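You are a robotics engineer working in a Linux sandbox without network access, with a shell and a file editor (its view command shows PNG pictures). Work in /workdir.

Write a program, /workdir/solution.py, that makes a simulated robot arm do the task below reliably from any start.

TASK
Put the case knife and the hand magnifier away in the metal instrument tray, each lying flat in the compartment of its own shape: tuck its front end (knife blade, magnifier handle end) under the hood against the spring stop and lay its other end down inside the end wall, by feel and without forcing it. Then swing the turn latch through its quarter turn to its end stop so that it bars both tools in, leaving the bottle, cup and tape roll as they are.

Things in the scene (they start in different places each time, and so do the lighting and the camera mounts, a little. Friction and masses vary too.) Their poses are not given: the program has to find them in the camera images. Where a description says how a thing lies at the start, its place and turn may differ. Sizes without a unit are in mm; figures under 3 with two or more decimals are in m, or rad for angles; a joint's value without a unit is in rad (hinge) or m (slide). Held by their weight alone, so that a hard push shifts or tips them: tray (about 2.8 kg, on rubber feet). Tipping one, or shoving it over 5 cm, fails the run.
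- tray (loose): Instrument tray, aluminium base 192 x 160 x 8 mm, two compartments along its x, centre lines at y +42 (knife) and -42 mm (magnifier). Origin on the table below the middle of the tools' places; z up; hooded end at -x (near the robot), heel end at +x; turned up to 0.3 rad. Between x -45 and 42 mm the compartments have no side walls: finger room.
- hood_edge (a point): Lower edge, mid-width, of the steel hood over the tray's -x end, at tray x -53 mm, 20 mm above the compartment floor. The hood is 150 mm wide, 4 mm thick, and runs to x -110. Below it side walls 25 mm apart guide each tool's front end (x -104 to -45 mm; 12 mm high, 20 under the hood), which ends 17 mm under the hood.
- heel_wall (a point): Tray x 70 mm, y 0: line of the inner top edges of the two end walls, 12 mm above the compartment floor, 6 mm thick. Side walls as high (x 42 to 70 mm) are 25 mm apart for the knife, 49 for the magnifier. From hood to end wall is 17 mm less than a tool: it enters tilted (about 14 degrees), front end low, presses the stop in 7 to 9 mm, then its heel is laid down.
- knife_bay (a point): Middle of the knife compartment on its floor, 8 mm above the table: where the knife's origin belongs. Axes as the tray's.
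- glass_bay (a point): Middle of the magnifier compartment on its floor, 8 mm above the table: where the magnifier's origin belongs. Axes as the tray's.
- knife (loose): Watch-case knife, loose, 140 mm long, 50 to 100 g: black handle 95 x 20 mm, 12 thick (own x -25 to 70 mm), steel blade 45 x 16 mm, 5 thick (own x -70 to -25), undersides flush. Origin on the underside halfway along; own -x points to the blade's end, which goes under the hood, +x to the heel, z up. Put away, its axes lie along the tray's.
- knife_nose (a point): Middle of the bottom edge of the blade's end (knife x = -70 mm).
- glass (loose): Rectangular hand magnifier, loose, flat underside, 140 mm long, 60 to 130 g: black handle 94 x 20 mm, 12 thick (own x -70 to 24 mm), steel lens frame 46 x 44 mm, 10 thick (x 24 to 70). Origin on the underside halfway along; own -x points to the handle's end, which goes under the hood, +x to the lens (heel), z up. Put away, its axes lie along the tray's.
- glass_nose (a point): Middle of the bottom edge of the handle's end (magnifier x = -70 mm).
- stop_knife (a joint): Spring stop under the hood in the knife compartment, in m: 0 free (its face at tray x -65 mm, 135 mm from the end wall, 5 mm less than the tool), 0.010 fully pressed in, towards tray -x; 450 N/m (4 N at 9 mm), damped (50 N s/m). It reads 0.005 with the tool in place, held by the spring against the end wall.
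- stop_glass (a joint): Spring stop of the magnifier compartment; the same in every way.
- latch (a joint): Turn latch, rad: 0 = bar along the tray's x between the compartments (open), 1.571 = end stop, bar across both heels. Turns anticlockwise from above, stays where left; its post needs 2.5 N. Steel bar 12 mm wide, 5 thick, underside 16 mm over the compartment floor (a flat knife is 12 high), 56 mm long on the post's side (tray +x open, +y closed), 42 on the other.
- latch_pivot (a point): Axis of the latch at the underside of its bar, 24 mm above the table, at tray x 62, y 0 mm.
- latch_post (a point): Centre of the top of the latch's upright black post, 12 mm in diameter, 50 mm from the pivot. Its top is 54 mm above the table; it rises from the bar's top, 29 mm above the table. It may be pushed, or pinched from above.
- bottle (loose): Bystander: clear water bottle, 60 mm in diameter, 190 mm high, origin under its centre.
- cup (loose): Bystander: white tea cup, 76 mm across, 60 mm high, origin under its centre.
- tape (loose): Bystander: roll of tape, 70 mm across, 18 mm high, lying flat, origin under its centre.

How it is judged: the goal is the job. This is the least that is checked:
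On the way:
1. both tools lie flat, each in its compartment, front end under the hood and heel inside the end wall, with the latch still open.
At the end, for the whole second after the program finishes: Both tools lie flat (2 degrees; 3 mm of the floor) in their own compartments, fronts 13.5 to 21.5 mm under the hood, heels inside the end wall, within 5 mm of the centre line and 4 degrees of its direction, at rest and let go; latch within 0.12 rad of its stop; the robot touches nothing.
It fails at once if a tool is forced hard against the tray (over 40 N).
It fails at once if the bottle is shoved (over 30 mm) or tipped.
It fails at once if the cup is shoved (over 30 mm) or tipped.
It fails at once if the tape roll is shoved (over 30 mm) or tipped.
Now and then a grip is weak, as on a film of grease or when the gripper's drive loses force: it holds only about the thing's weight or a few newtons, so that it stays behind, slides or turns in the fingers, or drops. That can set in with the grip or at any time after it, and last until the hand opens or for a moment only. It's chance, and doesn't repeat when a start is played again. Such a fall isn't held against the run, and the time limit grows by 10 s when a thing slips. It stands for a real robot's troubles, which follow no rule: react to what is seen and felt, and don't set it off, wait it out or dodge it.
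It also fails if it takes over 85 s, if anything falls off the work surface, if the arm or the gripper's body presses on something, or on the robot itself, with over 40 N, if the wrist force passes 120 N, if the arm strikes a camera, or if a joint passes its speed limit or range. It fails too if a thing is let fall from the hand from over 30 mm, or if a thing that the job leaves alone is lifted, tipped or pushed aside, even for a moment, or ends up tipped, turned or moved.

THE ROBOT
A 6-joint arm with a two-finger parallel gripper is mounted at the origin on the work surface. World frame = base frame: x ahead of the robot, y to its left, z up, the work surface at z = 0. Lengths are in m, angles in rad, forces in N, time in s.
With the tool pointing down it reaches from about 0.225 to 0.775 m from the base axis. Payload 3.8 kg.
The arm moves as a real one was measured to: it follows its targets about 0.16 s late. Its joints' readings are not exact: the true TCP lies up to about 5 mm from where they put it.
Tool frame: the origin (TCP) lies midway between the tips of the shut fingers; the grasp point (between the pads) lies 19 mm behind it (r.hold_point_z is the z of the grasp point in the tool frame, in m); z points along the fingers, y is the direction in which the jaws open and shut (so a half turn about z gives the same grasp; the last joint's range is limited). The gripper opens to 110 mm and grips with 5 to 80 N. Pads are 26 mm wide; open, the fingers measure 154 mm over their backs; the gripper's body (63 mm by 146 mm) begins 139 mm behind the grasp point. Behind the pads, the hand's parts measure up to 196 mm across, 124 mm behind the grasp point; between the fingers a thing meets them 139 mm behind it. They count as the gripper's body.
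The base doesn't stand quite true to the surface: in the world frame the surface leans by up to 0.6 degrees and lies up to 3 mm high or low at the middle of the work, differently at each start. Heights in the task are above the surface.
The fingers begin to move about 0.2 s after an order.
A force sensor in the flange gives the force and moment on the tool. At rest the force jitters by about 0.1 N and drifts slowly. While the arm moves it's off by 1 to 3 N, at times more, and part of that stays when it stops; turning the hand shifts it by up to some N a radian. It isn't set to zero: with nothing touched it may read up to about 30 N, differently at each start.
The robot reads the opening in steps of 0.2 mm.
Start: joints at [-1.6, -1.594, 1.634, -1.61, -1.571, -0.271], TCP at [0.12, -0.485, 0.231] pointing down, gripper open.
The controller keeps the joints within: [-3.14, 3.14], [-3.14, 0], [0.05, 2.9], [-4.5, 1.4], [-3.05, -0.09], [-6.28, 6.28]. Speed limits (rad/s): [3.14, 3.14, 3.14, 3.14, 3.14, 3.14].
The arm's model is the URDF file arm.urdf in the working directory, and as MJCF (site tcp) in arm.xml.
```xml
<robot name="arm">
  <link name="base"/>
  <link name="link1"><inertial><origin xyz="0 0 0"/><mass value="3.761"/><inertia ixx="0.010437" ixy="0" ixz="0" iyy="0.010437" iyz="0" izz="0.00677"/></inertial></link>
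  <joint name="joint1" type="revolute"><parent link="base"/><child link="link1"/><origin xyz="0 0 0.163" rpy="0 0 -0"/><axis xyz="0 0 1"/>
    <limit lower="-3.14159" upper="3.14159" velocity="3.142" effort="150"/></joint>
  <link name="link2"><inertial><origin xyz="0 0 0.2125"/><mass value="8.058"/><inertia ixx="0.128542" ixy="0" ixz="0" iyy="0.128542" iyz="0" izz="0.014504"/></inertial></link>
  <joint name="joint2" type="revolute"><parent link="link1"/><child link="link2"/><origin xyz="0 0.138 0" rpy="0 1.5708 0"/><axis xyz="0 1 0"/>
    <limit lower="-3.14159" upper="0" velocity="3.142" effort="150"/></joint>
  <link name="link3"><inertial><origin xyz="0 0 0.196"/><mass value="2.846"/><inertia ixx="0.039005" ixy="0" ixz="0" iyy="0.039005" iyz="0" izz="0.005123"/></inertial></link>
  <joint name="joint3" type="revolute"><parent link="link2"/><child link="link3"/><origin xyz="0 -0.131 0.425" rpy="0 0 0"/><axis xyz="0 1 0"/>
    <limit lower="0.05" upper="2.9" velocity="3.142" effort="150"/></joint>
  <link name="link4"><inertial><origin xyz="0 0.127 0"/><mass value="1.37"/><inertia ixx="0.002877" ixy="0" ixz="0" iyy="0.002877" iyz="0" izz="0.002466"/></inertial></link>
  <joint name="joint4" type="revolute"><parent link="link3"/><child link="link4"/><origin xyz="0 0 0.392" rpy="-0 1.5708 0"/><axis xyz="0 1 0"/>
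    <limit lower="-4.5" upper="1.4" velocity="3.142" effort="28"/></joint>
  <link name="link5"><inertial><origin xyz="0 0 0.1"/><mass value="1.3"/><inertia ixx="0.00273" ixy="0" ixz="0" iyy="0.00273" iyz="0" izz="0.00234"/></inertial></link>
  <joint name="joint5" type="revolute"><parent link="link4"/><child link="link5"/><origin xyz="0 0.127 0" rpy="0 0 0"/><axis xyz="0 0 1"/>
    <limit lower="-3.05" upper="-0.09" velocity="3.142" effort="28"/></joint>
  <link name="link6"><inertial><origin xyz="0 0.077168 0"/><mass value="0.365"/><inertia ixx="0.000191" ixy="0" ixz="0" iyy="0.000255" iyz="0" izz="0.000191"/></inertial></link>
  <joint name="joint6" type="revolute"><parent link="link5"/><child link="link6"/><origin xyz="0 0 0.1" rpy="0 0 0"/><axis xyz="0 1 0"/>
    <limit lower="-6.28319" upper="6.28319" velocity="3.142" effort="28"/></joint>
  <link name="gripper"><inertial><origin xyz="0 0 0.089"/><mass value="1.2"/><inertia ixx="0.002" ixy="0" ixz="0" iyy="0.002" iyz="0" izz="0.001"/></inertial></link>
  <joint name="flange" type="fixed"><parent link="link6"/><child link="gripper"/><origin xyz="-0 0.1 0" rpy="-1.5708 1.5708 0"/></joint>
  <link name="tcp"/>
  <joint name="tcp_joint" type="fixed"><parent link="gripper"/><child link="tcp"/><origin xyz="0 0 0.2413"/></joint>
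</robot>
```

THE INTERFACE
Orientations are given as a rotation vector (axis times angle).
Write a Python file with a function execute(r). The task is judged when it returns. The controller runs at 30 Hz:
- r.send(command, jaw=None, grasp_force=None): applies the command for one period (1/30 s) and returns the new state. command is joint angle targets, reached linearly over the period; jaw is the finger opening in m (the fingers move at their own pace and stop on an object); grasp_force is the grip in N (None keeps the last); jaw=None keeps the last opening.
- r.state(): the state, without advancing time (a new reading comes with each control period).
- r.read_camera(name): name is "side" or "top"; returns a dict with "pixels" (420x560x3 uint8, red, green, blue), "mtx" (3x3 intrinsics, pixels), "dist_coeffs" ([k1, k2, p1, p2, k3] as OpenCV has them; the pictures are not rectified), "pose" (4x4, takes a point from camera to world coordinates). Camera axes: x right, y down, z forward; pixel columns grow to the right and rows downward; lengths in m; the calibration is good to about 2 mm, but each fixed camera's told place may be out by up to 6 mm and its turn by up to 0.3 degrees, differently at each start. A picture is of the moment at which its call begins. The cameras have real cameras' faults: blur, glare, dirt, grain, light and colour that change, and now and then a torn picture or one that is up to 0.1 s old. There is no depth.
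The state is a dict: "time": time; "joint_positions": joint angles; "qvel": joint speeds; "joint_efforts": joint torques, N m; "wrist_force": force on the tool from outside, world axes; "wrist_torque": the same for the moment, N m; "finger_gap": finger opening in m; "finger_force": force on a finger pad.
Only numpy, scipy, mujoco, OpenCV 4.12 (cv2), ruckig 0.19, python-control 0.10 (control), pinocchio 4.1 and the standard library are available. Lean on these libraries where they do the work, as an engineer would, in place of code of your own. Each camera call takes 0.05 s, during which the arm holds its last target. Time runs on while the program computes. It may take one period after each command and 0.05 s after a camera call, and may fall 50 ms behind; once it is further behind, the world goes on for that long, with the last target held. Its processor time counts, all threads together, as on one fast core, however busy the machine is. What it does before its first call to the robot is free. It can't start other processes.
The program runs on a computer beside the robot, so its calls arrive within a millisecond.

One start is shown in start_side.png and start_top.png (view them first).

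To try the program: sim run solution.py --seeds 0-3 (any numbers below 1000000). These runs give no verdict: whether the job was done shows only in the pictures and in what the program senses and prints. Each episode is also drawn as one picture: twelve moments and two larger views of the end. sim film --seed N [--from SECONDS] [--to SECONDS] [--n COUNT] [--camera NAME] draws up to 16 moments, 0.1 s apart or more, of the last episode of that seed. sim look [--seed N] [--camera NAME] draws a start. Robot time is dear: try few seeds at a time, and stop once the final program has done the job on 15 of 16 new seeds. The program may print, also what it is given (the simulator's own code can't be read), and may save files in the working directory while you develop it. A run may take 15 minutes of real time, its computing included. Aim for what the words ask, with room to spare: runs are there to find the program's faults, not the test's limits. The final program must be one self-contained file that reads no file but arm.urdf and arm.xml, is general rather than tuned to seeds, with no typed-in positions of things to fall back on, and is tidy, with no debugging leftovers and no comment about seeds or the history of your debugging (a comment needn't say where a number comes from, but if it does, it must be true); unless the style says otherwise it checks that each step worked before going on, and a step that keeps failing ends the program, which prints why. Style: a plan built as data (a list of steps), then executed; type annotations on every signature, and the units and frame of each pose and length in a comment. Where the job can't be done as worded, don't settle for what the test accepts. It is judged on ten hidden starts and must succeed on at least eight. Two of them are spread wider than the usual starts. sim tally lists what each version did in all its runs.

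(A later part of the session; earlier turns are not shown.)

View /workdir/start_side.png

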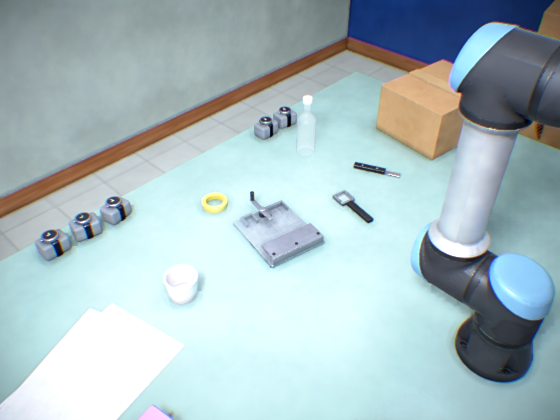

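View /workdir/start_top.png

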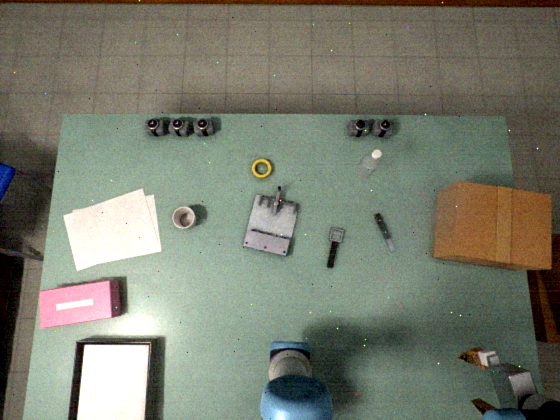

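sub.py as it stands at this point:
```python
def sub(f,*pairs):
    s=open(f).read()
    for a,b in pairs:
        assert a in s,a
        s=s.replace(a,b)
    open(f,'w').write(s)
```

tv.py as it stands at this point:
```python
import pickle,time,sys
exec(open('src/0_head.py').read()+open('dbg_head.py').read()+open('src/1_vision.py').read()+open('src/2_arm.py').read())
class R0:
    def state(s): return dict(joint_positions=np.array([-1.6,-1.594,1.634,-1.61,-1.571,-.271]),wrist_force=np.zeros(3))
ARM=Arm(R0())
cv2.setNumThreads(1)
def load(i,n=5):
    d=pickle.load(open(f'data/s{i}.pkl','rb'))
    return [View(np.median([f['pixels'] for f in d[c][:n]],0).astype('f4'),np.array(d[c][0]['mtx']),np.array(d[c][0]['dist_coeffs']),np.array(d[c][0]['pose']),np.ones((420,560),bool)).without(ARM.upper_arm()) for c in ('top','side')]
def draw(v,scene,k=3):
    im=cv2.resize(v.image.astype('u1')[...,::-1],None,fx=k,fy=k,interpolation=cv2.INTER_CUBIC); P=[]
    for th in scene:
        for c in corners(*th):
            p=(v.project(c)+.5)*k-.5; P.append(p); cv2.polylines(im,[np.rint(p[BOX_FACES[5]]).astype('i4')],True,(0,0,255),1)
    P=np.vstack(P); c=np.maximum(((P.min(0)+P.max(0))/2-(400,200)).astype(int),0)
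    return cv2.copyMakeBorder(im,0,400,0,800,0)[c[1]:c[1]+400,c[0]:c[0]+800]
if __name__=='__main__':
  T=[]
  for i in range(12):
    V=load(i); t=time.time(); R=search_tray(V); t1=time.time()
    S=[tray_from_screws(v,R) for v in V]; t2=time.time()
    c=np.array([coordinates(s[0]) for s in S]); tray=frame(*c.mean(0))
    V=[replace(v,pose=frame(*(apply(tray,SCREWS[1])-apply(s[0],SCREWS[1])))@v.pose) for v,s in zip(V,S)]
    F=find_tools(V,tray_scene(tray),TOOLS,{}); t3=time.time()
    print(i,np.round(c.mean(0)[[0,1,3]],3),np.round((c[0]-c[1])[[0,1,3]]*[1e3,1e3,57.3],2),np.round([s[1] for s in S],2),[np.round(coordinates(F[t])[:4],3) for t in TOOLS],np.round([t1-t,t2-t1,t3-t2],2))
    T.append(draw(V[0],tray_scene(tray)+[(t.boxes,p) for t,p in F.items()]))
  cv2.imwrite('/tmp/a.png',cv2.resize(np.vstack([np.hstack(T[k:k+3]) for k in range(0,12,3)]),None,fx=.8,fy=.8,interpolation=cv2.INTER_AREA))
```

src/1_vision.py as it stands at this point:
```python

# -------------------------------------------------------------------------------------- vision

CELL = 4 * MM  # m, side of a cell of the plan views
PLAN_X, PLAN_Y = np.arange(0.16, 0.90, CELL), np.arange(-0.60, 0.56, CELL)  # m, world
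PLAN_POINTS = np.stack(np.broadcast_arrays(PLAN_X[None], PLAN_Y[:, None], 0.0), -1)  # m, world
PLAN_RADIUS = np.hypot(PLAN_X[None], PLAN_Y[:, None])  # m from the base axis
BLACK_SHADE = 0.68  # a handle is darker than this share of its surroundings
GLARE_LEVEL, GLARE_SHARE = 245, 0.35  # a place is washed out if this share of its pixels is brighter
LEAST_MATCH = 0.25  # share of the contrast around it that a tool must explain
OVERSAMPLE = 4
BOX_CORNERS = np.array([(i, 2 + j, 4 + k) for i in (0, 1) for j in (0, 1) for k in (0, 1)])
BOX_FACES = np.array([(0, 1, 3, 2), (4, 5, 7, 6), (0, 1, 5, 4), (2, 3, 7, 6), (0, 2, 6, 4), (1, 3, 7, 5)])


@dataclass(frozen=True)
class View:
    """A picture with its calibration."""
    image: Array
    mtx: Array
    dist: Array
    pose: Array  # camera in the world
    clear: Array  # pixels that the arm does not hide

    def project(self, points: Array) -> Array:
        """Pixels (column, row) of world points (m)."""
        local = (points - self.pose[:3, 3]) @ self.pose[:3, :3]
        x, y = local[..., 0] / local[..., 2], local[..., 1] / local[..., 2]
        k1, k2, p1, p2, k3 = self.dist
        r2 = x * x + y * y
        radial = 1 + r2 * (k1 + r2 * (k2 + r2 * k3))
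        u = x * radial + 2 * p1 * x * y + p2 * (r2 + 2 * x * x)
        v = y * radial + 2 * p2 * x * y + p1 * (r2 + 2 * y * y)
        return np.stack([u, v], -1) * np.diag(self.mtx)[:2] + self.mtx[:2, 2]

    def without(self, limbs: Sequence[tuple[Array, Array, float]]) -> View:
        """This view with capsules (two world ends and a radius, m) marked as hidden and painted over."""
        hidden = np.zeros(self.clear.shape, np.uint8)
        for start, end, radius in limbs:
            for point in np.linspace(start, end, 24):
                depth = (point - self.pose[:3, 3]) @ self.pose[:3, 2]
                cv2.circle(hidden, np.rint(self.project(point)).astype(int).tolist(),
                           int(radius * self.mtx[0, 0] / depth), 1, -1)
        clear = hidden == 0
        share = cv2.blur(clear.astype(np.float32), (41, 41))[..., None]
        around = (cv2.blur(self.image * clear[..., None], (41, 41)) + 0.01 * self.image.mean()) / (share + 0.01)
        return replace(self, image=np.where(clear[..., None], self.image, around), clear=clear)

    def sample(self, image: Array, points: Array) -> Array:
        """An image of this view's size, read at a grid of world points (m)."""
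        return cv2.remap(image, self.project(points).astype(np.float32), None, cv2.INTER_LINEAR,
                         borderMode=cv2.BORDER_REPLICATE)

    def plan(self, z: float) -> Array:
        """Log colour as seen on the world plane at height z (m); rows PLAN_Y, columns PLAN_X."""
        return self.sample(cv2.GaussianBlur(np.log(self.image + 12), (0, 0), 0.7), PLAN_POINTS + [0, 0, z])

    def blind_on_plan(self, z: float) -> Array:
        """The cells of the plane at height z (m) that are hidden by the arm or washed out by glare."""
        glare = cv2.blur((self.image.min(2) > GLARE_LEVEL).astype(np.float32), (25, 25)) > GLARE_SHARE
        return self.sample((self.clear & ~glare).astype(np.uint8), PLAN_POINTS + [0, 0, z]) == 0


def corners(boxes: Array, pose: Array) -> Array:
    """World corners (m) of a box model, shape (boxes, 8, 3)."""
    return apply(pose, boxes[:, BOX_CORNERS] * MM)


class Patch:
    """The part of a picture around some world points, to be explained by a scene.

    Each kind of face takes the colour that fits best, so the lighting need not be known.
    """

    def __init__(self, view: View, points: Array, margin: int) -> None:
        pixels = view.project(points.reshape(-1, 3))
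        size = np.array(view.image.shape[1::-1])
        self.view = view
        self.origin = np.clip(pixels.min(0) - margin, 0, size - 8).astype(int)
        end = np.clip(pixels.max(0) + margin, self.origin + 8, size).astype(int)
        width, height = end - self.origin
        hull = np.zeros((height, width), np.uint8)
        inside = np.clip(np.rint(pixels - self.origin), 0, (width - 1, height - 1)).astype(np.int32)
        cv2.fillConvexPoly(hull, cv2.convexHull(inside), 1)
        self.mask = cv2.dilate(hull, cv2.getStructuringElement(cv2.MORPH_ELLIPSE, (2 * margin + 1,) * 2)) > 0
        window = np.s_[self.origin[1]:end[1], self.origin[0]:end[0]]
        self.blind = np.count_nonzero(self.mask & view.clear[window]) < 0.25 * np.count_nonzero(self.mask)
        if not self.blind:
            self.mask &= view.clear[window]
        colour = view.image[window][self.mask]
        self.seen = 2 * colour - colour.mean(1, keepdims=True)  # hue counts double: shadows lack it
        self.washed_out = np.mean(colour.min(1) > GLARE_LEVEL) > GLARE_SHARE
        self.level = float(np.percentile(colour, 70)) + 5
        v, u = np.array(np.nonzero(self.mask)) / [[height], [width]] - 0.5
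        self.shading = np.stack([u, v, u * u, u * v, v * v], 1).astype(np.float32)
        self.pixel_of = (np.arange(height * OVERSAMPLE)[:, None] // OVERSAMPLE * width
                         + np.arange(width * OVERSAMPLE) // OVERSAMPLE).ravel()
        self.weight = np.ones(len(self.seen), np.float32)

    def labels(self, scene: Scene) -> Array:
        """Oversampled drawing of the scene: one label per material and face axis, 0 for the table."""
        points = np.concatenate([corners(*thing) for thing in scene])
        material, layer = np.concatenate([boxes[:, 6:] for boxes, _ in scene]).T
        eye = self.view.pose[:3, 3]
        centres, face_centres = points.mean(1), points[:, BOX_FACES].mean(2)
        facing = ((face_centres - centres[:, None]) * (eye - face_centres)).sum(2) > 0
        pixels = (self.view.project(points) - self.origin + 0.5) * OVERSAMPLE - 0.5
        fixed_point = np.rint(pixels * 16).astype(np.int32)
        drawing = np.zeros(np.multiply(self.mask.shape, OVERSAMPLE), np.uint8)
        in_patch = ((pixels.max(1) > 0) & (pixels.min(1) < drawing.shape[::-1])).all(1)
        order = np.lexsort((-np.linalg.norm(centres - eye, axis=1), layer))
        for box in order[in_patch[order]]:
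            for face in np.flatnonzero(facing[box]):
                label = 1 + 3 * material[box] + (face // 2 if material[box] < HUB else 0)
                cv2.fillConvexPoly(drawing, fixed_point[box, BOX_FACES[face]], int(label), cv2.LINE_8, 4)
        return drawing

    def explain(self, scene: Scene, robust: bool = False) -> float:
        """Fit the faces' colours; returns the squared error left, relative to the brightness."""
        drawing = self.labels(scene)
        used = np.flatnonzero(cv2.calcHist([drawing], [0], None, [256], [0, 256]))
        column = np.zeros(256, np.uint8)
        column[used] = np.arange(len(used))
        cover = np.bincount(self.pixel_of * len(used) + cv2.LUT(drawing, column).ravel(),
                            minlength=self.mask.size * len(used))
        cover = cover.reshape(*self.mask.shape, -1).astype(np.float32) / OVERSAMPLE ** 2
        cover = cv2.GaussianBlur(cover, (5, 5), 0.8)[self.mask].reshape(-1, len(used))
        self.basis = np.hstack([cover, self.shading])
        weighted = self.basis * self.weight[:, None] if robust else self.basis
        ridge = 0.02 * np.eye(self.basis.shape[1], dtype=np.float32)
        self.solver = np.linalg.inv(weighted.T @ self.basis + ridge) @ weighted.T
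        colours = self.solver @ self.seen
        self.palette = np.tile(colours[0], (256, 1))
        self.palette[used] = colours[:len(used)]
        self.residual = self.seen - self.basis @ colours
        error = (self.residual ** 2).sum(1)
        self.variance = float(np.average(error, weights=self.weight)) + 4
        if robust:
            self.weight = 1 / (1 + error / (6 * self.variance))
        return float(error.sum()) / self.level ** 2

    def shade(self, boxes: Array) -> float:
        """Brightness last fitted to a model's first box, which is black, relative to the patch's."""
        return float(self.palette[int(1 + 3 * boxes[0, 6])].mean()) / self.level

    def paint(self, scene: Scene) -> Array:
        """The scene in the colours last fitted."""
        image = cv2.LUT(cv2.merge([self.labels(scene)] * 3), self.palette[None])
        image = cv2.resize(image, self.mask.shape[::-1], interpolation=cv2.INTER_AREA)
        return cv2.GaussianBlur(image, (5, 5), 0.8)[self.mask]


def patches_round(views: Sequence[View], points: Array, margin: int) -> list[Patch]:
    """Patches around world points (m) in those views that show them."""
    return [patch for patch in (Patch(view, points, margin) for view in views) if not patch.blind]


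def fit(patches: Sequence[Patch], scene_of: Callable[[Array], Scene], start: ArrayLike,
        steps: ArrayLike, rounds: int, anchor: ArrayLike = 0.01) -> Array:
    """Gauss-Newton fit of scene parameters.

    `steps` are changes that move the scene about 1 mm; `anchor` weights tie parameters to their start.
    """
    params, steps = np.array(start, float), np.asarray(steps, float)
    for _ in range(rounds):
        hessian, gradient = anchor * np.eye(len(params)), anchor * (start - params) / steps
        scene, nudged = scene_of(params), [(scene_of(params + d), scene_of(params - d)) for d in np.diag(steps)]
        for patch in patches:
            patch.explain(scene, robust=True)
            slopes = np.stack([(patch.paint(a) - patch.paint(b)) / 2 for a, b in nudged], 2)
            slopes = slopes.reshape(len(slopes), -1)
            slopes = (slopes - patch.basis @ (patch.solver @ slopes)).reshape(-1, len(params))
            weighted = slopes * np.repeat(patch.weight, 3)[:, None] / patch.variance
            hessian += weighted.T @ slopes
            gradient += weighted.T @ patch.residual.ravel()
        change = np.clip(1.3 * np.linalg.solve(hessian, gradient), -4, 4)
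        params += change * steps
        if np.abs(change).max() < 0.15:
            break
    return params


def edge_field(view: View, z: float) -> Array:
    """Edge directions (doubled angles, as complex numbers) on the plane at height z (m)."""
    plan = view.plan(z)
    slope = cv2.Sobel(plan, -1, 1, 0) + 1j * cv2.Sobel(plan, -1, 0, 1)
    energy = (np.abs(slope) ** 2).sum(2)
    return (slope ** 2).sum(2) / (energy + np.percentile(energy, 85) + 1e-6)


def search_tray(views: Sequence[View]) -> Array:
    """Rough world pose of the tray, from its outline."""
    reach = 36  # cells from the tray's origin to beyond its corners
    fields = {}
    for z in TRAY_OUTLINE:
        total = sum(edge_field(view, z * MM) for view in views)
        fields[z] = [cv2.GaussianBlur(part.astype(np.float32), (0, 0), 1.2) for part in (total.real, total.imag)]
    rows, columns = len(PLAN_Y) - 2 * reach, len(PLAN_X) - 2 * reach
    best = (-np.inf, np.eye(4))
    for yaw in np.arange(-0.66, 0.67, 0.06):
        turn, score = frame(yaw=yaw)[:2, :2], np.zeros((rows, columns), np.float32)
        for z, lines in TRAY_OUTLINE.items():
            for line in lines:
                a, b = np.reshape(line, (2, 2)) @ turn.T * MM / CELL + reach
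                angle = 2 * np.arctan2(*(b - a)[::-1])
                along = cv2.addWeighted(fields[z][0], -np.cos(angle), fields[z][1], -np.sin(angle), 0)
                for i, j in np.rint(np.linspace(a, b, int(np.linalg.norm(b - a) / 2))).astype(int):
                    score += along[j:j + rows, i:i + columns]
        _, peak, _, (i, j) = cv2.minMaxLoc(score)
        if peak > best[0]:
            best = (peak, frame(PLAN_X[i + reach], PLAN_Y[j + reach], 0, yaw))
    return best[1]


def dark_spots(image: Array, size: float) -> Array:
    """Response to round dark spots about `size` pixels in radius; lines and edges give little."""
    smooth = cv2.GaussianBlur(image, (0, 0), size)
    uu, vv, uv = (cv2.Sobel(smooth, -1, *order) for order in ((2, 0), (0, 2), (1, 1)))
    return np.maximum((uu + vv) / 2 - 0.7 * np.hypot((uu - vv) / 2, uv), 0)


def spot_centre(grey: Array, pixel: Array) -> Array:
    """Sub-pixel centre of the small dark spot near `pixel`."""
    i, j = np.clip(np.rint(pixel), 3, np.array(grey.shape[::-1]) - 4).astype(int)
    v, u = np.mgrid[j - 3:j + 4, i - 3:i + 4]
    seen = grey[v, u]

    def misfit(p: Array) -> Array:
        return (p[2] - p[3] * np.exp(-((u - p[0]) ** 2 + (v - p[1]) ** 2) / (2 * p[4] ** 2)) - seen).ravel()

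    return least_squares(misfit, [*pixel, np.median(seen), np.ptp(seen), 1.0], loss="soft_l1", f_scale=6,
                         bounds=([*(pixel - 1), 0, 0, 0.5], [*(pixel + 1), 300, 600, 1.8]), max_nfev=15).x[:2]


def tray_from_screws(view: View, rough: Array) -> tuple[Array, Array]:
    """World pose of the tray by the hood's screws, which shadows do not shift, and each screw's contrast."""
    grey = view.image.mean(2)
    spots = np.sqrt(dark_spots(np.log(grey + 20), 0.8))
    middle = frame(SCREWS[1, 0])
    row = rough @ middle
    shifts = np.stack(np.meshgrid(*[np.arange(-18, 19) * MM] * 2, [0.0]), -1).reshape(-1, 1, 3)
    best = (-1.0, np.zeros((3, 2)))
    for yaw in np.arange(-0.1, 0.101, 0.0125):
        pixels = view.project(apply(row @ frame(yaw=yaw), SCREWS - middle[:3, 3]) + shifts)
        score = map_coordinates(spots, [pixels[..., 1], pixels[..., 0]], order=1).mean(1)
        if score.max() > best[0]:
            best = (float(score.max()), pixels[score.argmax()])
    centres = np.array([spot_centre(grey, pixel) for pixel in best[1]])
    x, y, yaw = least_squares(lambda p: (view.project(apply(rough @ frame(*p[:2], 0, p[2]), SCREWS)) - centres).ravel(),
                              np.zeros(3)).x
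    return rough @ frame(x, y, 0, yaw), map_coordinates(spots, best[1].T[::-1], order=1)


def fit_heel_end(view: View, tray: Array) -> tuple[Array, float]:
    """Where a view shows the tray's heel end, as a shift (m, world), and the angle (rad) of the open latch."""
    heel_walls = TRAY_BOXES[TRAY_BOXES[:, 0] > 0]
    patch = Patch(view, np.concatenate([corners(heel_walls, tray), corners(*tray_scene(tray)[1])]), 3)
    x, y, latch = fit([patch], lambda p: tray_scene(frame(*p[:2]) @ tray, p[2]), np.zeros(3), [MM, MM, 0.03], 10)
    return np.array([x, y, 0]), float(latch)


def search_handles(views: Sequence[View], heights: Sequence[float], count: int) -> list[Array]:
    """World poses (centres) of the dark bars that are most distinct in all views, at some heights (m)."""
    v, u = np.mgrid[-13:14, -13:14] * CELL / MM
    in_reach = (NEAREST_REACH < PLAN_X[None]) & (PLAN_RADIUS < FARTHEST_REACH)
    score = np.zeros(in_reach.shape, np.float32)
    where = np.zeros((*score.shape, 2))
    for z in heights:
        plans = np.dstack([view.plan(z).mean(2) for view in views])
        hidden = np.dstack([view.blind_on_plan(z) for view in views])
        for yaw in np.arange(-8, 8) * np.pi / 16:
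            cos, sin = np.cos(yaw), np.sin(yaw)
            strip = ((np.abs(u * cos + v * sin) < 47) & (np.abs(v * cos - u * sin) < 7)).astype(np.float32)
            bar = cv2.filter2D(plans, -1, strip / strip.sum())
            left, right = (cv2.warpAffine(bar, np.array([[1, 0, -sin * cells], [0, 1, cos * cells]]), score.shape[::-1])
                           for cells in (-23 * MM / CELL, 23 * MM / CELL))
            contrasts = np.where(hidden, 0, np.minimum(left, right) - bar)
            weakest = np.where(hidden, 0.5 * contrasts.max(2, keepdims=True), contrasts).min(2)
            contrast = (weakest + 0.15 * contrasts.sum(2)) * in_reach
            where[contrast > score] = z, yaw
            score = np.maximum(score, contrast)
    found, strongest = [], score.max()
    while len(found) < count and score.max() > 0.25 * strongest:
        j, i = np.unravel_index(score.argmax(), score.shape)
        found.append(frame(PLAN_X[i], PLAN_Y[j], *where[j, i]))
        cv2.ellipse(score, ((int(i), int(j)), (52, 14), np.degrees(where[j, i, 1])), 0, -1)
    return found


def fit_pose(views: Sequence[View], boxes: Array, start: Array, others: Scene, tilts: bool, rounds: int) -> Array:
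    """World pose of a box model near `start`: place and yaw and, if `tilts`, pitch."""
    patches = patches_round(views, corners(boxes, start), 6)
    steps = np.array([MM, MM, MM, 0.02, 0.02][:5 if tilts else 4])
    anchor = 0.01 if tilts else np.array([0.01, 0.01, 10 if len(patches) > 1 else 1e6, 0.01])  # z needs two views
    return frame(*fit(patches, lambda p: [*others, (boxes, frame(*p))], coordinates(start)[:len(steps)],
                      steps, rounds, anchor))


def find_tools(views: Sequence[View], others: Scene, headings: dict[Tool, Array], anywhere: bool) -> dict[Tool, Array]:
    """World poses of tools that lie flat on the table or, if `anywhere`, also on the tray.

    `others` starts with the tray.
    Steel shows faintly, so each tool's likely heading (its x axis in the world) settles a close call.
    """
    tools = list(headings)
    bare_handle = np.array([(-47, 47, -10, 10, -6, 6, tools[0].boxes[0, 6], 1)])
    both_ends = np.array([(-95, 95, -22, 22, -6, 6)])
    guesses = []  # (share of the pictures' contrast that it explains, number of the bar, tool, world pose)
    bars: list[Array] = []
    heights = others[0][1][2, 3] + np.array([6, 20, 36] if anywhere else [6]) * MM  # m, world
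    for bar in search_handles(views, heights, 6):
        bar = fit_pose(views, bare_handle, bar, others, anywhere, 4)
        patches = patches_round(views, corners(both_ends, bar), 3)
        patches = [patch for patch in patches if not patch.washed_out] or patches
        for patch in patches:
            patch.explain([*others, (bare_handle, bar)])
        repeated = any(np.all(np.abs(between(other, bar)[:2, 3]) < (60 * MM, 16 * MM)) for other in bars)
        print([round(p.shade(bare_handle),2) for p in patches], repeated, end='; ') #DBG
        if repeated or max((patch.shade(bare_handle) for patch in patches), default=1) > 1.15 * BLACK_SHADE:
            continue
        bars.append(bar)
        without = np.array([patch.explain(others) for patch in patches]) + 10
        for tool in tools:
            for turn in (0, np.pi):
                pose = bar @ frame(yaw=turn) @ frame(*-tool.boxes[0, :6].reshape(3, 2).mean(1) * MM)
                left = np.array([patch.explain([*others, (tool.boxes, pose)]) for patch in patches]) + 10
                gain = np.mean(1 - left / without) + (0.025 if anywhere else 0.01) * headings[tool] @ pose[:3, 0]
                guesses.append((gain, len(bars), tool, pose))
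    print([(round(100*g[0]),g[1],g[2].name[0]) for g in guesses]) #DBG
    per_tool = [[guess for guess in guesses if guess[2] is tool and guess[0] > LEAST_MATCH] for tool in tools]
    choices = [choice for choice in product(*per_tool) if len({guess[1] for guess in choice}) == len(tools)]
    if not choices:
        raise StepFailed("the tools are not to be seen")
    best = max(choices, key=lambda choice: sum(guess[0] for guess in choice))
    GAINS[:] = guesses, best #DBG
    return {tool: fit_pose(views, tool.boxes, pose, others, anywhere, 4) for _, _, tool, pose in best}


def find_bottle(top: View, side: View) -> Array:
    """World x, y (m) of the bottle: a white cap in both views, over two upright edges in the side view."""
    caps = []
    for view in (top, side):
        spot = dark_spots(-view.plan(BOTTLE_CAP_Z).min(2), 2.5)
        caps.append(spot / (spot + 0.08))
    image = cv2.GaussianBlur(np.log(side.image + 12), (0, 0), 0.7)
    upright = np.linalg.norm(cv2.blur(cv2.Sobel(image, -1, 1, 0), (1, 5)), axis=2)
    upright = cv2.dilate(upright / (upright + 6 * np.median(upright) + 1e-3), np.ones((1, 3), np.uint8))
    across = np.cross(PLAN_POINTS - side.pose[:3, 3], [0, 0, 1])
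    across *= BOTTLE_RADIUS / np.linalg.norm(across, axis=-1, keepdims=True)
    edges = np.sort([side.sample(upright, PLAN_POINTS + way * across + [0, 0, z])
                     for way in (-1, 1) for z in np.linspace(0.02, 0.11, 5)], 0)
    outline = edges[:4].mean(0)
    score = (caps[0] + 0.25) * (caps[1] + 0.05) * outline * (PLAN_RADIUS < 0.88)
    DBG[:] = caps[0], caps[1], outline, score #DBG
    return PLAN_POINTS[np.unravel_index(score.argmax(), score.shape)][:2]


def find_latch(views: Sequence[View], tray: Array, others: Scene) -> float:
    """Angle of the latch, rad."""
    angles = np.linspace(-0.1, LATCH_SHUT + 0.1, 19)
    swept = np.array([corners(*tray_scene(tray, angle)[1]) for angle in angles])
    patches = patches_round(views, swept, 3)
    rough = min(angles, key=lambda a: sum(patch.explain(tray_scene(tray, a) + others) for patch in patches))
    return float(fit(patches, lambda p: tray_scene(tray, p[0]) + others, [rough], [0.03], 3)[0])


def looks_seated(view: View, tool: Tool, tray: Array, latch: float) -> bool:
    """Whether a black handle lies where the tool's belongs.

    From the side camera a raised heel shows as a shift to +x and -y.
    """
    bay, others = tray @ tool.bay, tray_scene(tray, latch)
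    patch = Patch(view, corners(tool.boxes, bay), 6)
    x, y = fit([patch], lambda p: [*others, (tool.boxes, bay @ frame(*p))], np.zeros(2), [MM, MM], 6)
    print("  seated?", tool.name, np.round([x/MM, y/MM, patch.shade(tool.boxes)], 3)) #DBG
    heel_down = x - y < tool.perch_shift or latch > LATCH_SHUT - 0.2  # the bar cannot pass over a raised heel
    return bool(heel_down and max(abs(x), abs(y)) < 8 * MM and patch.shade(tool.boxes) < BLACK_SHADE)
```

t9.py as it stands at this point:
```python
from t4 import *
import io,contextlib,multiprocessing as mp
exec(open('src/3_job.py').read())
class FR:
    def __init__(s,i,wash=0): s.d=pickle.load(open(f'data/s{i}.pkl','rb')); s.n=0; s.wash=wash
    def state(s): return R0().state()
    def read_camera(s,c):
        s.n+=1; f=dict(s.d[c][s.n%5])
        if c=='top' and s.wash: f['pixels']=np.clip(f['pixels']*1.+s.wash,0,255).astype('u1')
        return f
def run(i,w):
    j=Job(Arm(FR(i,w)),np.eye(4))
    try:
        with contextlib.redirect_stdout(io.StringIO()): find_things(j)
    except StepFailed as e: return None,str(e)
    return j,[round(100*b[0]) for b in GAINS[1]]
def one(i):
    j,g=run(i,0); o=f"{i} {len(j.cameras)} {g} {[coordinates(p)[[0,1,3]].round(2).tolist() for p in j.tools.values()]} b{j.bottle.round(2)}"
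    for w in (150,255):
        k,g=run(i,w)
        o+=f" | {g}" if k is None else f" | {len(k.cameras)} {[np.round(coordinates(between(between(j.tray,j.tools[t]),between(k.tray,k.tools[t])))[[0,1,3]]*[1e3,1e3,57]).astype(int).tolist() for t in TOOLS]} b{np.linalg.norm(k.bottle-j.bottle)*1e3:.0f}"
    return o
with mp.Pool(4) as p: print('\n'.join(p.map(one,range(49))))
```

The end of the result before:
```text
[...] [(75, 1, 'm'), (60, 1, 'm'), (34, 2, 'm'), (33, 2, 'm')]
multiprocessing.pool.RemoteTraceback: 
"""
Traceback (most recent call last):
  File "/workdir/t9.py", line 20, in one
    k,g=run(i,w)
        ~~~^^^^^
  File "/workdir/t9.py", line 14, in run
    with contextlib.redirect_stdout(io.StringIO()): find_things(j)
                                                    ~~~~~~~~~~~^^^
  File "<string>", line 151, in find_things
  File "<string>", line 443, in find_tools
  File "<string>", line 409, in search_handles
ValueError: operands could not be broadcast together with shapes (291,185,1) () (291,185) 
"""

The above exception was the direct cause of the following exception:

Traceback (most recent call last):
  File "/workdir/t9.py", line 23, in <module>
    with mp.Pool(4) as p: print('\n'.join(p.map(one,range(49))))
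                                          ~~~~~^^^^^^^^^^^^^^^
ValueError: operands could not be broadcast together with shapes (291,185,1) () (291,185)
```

```bash
cd /workdir; python3 - <<'E'
from sub import sub
sub('src/1_vision.py',("contrasts = np.where(hidden, 0, np.minimum(left, right) - bar)","contrasts = np.where(hidden, 0, np.atleast_3d(np.minimum(left, right) - bar))"),
("    bars: list[Array] = []\n","    bars: list[Array] = []\n    known = list(others)  # takes in each clear match, so that no later bar gets credit for it\n"),
("        bar = fit_pose(views, bare_handle, bar, others, anywhere, 4)","        bar = fit_pose(views, bare_handle, bar, others, anywhere, 4)"),
("patch.explain(others) for patch","patch.explain(known) for patch"),
("[patch.explain([*others, (tool.boxes, pose)]) for patch in patches]) + 10","[patch.explain([*known, (tool.boxes, pose)]) for patch in patches]) + 10"),
("    print([(round(100","        gain, _, tool, pose = max(guesses[-2 * len(tools):], key=lambda guess: guess[0])\n        if gain > 2 * LEAST_MATCH:\n            known.append((tool.boxes, pose))\n    print([(round(100"))
sub('t9.py',("return j,[round(100*b[0]) for b in GAINS[1]]","return j,[round(100*b[0]) for b in GAINS[1]]+[round(max([100*x[0] for x in GAINS[0] if x[1] not in [b[1] for b in GAINS[1]]]+[0]))]"))
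E
OMP_NUM_THREADS=1 python3 t9.py
```

```text
0 2 [77, 80, 0] [[0.57, -0.31, 0.13], [0.55, -0.1, -0.04]] b[ 0.74 -0.2 ] | 1 [[-5, 9, 1], [-2, 4, -1]] b4 | 1 [[-5, 9, 1], [-2, 4, -1]] b4
1 2 [80, 81, 8] [[0.42, -0.31, 0.03], [0.53, -0.11, 0.25]] b[ 0.72 -0.19] | 1 [[0, -3, 1], [1, -1, 0]] b4 | 1 [[0, -3, 1], [1, -1, 0]] b4
2 2 [78, 79, 29] [[0.54, -0.24, -0.15], [0.56, -0.11, -0.18]] b[ 0.76 -0.21] | 2 [[0, 0, 0], [0, 0, 0]] b0 | 1 [[-5, 6, 0], [-3, 3, 0]] b4
3 2 [79, 77, 31] [[0.48, -0.29, -0.14], [0.52, -0.13, 0.13]] b[ 0.7  -0.17] | 1 [[-2, 0, -1], [-1, 1, 0]] b0 | 1 [[-2, 0, -1], [-1, 1, 0]] b0
4 2 [77, 77, 0] [[0.55, -0.38, -0.08], [0.53, -0.16, 0.03]] b[ 0.71 -0.17] | 2 [[-1, -1, 0], [-1, 0, 0]] b4 | 1 [[-1, 3, 0], [0, 1, -1]] b4
5 2 [78, 74, 0] [[0.43, -0.29, -0.48], [0.48, -0.38, -0.63]] b[ 0.74 -0.18] | 1 [[-4, 4, 1], [-2, 4, 0]] b0 | 1 [[-4, 4, 1], [-2, 4, 0]] b0
6 2 [78, 75, 0] [[0.53, -0.22, 0.02], [0.52, -0.34, 0.61]] b[ 0.71 -0.2 ] | 1 [[0, -1, 1], [0, 0, 0]] b9 | 1 [[0, -1, 1], [0, 0, 0]] b9
7 2 [79, 79, 21] [[0.58, -0.4, 0.16], [0.58, -0.16, 0.04]] b[ 0.74 -0.19] | 1 [[-2, 5, 0], [0, 2, 0]] b4 | 1 [[-2, 5, 0], [0, 2, 0]] b4
8 2 [77, 73, 20] [[0.47, -0.25, -0.49], [0.44, -0.34, -0.15]] b[ 0.74 -0.2 ] | 1 [[0, 0, -1], [1, -1, 0]] b9 | 1 [[0, 0, -1], [1, -1, 0]] b9
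9 2 [78, 56, 0] [[0.61, -0.25, 0.03], [0.41, -0.35, -0.41]] b[ 0.72 -0.12] | 1 [[-4, 6, 1], [2, 4, -2]] b11 | 1 [[-4, 6, 1], [2, 4, -2]] b11
10 2 [81, 79, 0] [[0.44, -0.4, -0.09], [0.46, -0.24, -0.15]] b[ 0.76 -0.17] | 1 [[-3, 3, 1], [0, 1, 0]] b4 | 1 [[-3, 3, 1], [0, 1, 0]] b4
11 2 [67, 70, 11] [[0.43, -0.29, -0.32], [0.53, -0.41, 0.0]] b[ 0.69 -0.28] | 1 [[-2, 1, 1], [0, 0, 1]] b4 | 1 [[-2, 1, 1], [0, 0, 1]] b4
12 2 [62, 64, 23] [[0.5, -0.26, 0.02], [0.66, -0.08, 0.02]] b[ 0.74 -0.21] | 1 [[0, -1, 0], [-2, 1, -1]] b8 | 1 [[0, -1, 0], [-2, 1, -1]] b8
13 2 [62, 64, 14] [[0.51, -0.37, 0.2], [0.6, -0.19, -0.45]] b[ 0.74 -0.22] | 2 [[-3, 6, -1], [0, 0, 1]] b525 | 1 [[-5, 11, 0], [-11, 5, 0]] b9
14 2 [76, 82, 30] [[0.48, -0.39, 0.27], [0.61, -0.2, 0.69]] b[ 0.74 -0.2 ] | 1 [[-1, 3, 0], [0, 2, -1]] b6 | 1 [[-1, 3, 0], [0, 2, -1]] b6
15 2 [78, 68, 42] [[0.59, -0.21, -0.18], [0.47, -0.3, -0.27]] b[ 0.73 -0.25] | 1 [[-4, 5, 1], [0, 4, -1]] b4 | 1 [[-4, 5, 1], [0, 4, -1]] b4
16 2 [81, 73, 26] [[0.56, -0.17, -0.5], [0.36, -0.32, 0.51]] b[ 0.75 -0.21] | 1 [[-2, -1, 0], [0, 1, 9]] b4 | 1 [[-2, -1, 0], [0, 1, 9]] b4
17 2 [77, 83, 16] [[0.42, -0.32, 0.04], [0.56, -0.15, 0.54]] b[ 0.73 -0.14] | 1 [[-2, -3, 0], [0, -1, -1]] b9 | 1 [[-2, -3, 0], [0, -1, -1]] b9
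18 2 [78, 79, 30] [[0.44, -0.24, 0.04], [0.58, -0.08, -0.01]] b[ 0.7  -0.27] | 1 [[-3, 2, 0], [-1, 1, -1]] b4 | 1 [[-3, 2, 0], [-1, 1, -1]] b4
19 2 [66, 52, 22] [[0.58, -0.32, 0.28], [0.54, -0.23, -0.11]] b[ 0.75 -0.14] | 2 [[-1, 3, -1], [-1, 1, 0]] b4 | 1 [[-2, 3, -1], [-3, 3, -1]] b6
20 2 [78, 78, 18] [[0.53, -0.35, 0.31], [0.54, -0.2, 0.71]] b[ 0.7  -0.14] | 1 [[-1, -3, 1], [-1, 0, 0]] b6 | 1 [[-1, -3, 1], [-1, 0, 0]] b6
21 2 [78, 75, 46] [[0.53, -0.14, 0.05], [0.47, -0.28, -0.21]] b[ 0.76 -0.18] | 1 [[-1, 1, 0], [0, 0, 0]] b0 | 1 [[-1, 1, 0], [0, 0, 0]] b0
22 2 [79, 74, 27] [[0.42, -0.26, -0.12], [0.54, -0.34, 0.14]] b[ 0.68 -0.19] | 1 [[-4, 4, 0], [-2, 6, 0]] b4 | 1 [[-4, 4, 0], [-2, 6, 0]] b4
23 2 [78, 71, 1] [[0.48, -0.24, -0.08], [0.46, -0.42, 0.35]] b[ 0.76 -0.24] | 1 [[-5, 0, 0], [-1, 3, -1]] b9 | 1 [[-4, 0, 0], [-1, 3, -1]] b6
24 2 [85, 72, 27] [[0.56, -0.09, 0.5], [0.42, -0.32, -0.3]] b[ 0.74 -0.18] | 1 [[-1, -2, 1], [3, -4, 0]] b6 | 1 [[-1, -2, 1], [3, -4, 0]] b6
25 2 [45, 65, 18] [[0.57, -0.41, -0.14], [0.56, -0.28, -0.44]] b[ 0.75 -0.18] | 1 [[-3, 1, 0], [-4, 1, -1]] b9 | 1 [[-3, 1, 0], [-4, 1, -1]] b9
26 2 [84, 79, 19] [[0.61, -0.13, 0.18], [0.55, -0.31, -0.06]] b[ 0.74 -0.24] | 2 [[-1, 0, 0], [1, 1, 0]] b4 | 1 [[-2, 1, 0], [-1, 3, 0]] b6
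27 2 [78, 79, 27] [[0.62, -0.32, 0.41], [0.57, -0.07, 0.71]] b[ 0.7  -0.21] | 1 [[-1, -5, 0], [0, 0, 0]] b13 | 1 [[-1, -5, 0], [0, 0, 0]] b13
28 2 [78, 72, 20] [[0.56, -0.09, 0.55], [0.54, -0.21, -0.15]] b[ 0.73 -0.22] | 1 [[-1, 1, 0], [1, -1, 0]] b4 | 1 [[-1, 1, 0], [1, -1, 0]] b4
29 2 [77, 64, 17] [[0.41, -0.38, 0.42], [0.52, -0.16, 0.38]] b[ 0.73 -0.18] | 2 [[1, -1, 0], [1, 0, 1]] b0 | 1 [[0, 4, 1], [1, 4, 1]] b4
30 2 [78, 83, 26] [[0.48, -0.31, -0.05], [0.46, -0.15, 0.64]] b[ 0.76 -0.25] | 1 [[-4, 6, 0], [0, 4, -1]] b4 | 1 [[-4, 6, 0], [0, 4, -1]] b4
31 2 [77, 73, 31] [[0.56, -0.16, -0.29], [0.53, -0.41, -0.03]] b[ 0.72 -0.17] | 1 [[-4, 3, 0], [-1, 6, 0]] b0 | 1 [[-4, 3, 0], [-1, 6, 0]] b0
32 2 [76, 64, 29] [[0.51, -0.16, -0.29], [0.37, -0.35, -0.15]] b[ 0.74 -0.21] | 1 [[-2, -1, 0], [16, -57, -88]] b13 | 1 [[-2, -1, 0], [16, -57, -88]] b13
33 2 [62, 65, 31] [[0.58, -0.1, -0.11], [0.52, -0.35, 0.17]] b[ 0.71 -0.18] | 1 [[-2, 3, 3], [-2, 3, 0]] b6 | 1 [[-2, 3, 3], [-2, 3, 0]] b6
34 2 [72, 68, 0] [[0.5, -0.3, 0.01], [0.46, -0.21, 0.06]] b[ 0.71 -0.21] | 1 [[1, -1, 1], [1, -1, 0]] b0 | 1 [[1, -1, 1], [1, -1, 0]] b4
35 2 [82, 78, 18] [[0.54, -0.2, 0.07], [0.51, -0.33, -0.16]] b[ 0.75 -0.18] | 1 [[-1, 0, 0], [2, -1, -1]] b9 | 1 [[-1, 0, 0], [2, -1, -1]] b9
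36 2 [75, 72, 32] [[0.58, -0.23, -0.32], [0.51, -0.1, 0.11]] b[ 0.74 -0.17] | 1 [[-6, 3, 0], [-1, 2, 0]] b4 | 1 [[-6, 3, 0], [-1, 2, 0]] b4
37 2 [77, 61, 2] [[0.6, -0.19, 0.05], [0.57, -0.34, -0.51]] b[ 0.74 -0.22] | 2 [[-1, 0, 0], [2, 0, 0]] b13 | 1 [[-1, -2, 0], [0, -6, -2]] b18
38 2 [77, 70, 40] [[0.37, -0.31, 0.07], [0.52, -0.17, 0.67]] b[ 0.75 -0.24] | 1 [[-1, -1, 1], [0, 1, -1]] b4 | 1 [[-1, -1, 1], [0, 1, -1]] b4
39 2 [74, 69, 19] [[0.46, -0.24, -0.11], [0.45, -0.34, 0.29]] b[ 0.74 -0.16] | 1 [[1, -4, 1], [0, -6, -1]] b6 | 1 [[1, -4, 1], [0, -6, -1]] b6
40 2 [70, 54, 18] [[0.61, -0.24, 0.18], [0.5, -0.41, 0.05]] b[ 0.75 -0.28] | 1 [[-1, 2, 1], [-1, 1, 0]] b6 | 1 [[-1, 2, 1], [-1, 1, 0]] b6
41 2 [76, 75, 56] [[0.49, -0.4, -0.29], [0.35, -0.3, 0.2]] b[ 0.77 -0.21] | 1 [[-2, -2, 0], [194, 294, -91]] b4 | 1 [[-2, -2, 0], [194, 294, -91]] b4
42 2 [76, 76, 22] [[0.37, -0.3, 0.21], [0.5, -0.11, -0.03]] b[ 0.76 -0.14] | 1 [[-1, -1, 0], [0, 2, 0]] b13 | 1 [[-1, -1, 0], [0, 2, 0]] b13
43 2 [72, 76, 47] [[0.5, -0.18, 0.44], [0.46, -0.41, -0.72]] b[ 0.76 -0.22] | 1 [[0, -1, 0], [2, -1, 0]] b6 | 1 [[0, -1, 0], [2, -1, 0]] b6
44 2 [81, 72, 34] [[0.58, -0.23, 0.75], [0.51, -0.16, 0.61]] b[ 0.75 -0.2 ] | 1 [[-1, 4, -1], [141, 224, 117]] b9 | 1 [[-1, 4, -1], [141, 224, 117]] b9
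45 2 [81, 79, 35] [[0.53, -0.28, -0.04], [0.5, -0.1, 0.66]] b[ 0.77 -0.18] | 1 [[0, 0, 0], [0, 2, 0]] b0 | 1 [[0, 0, 0], [0, 2, 0]] b0
46 2 [74, 74, 25] [[0.59, -0.26, 0.18], [0.61, -0.14, 0.05]] b[ 0.74 -0.23] | 1 [[-7, 5, 0], [-5, 3, -1]] b9 | 1 [[-7, 5, 0], [-5, 3, -1]] b9
47 2 [83, 78, 24] [[0.58, -0.15, 0.38], [0.42, -0.24, 0.35]] b[ 0.71 -0.26] | 1 [[0, -1, 1], [1, -2, 0]] b4 | 1 [[0, -1, 1], [1, -2, 0]] b4
48 1 [68, 78, 23] [[0.46, -0.36, -0.7], [0.43, -0.23, 0.46]] b[ 0.72 -0.18] | 1 [[0, 0, 0], [0, 0, 0]] b0 | 1 [[0, 0, 0], [0, 0, 0]] b0
```

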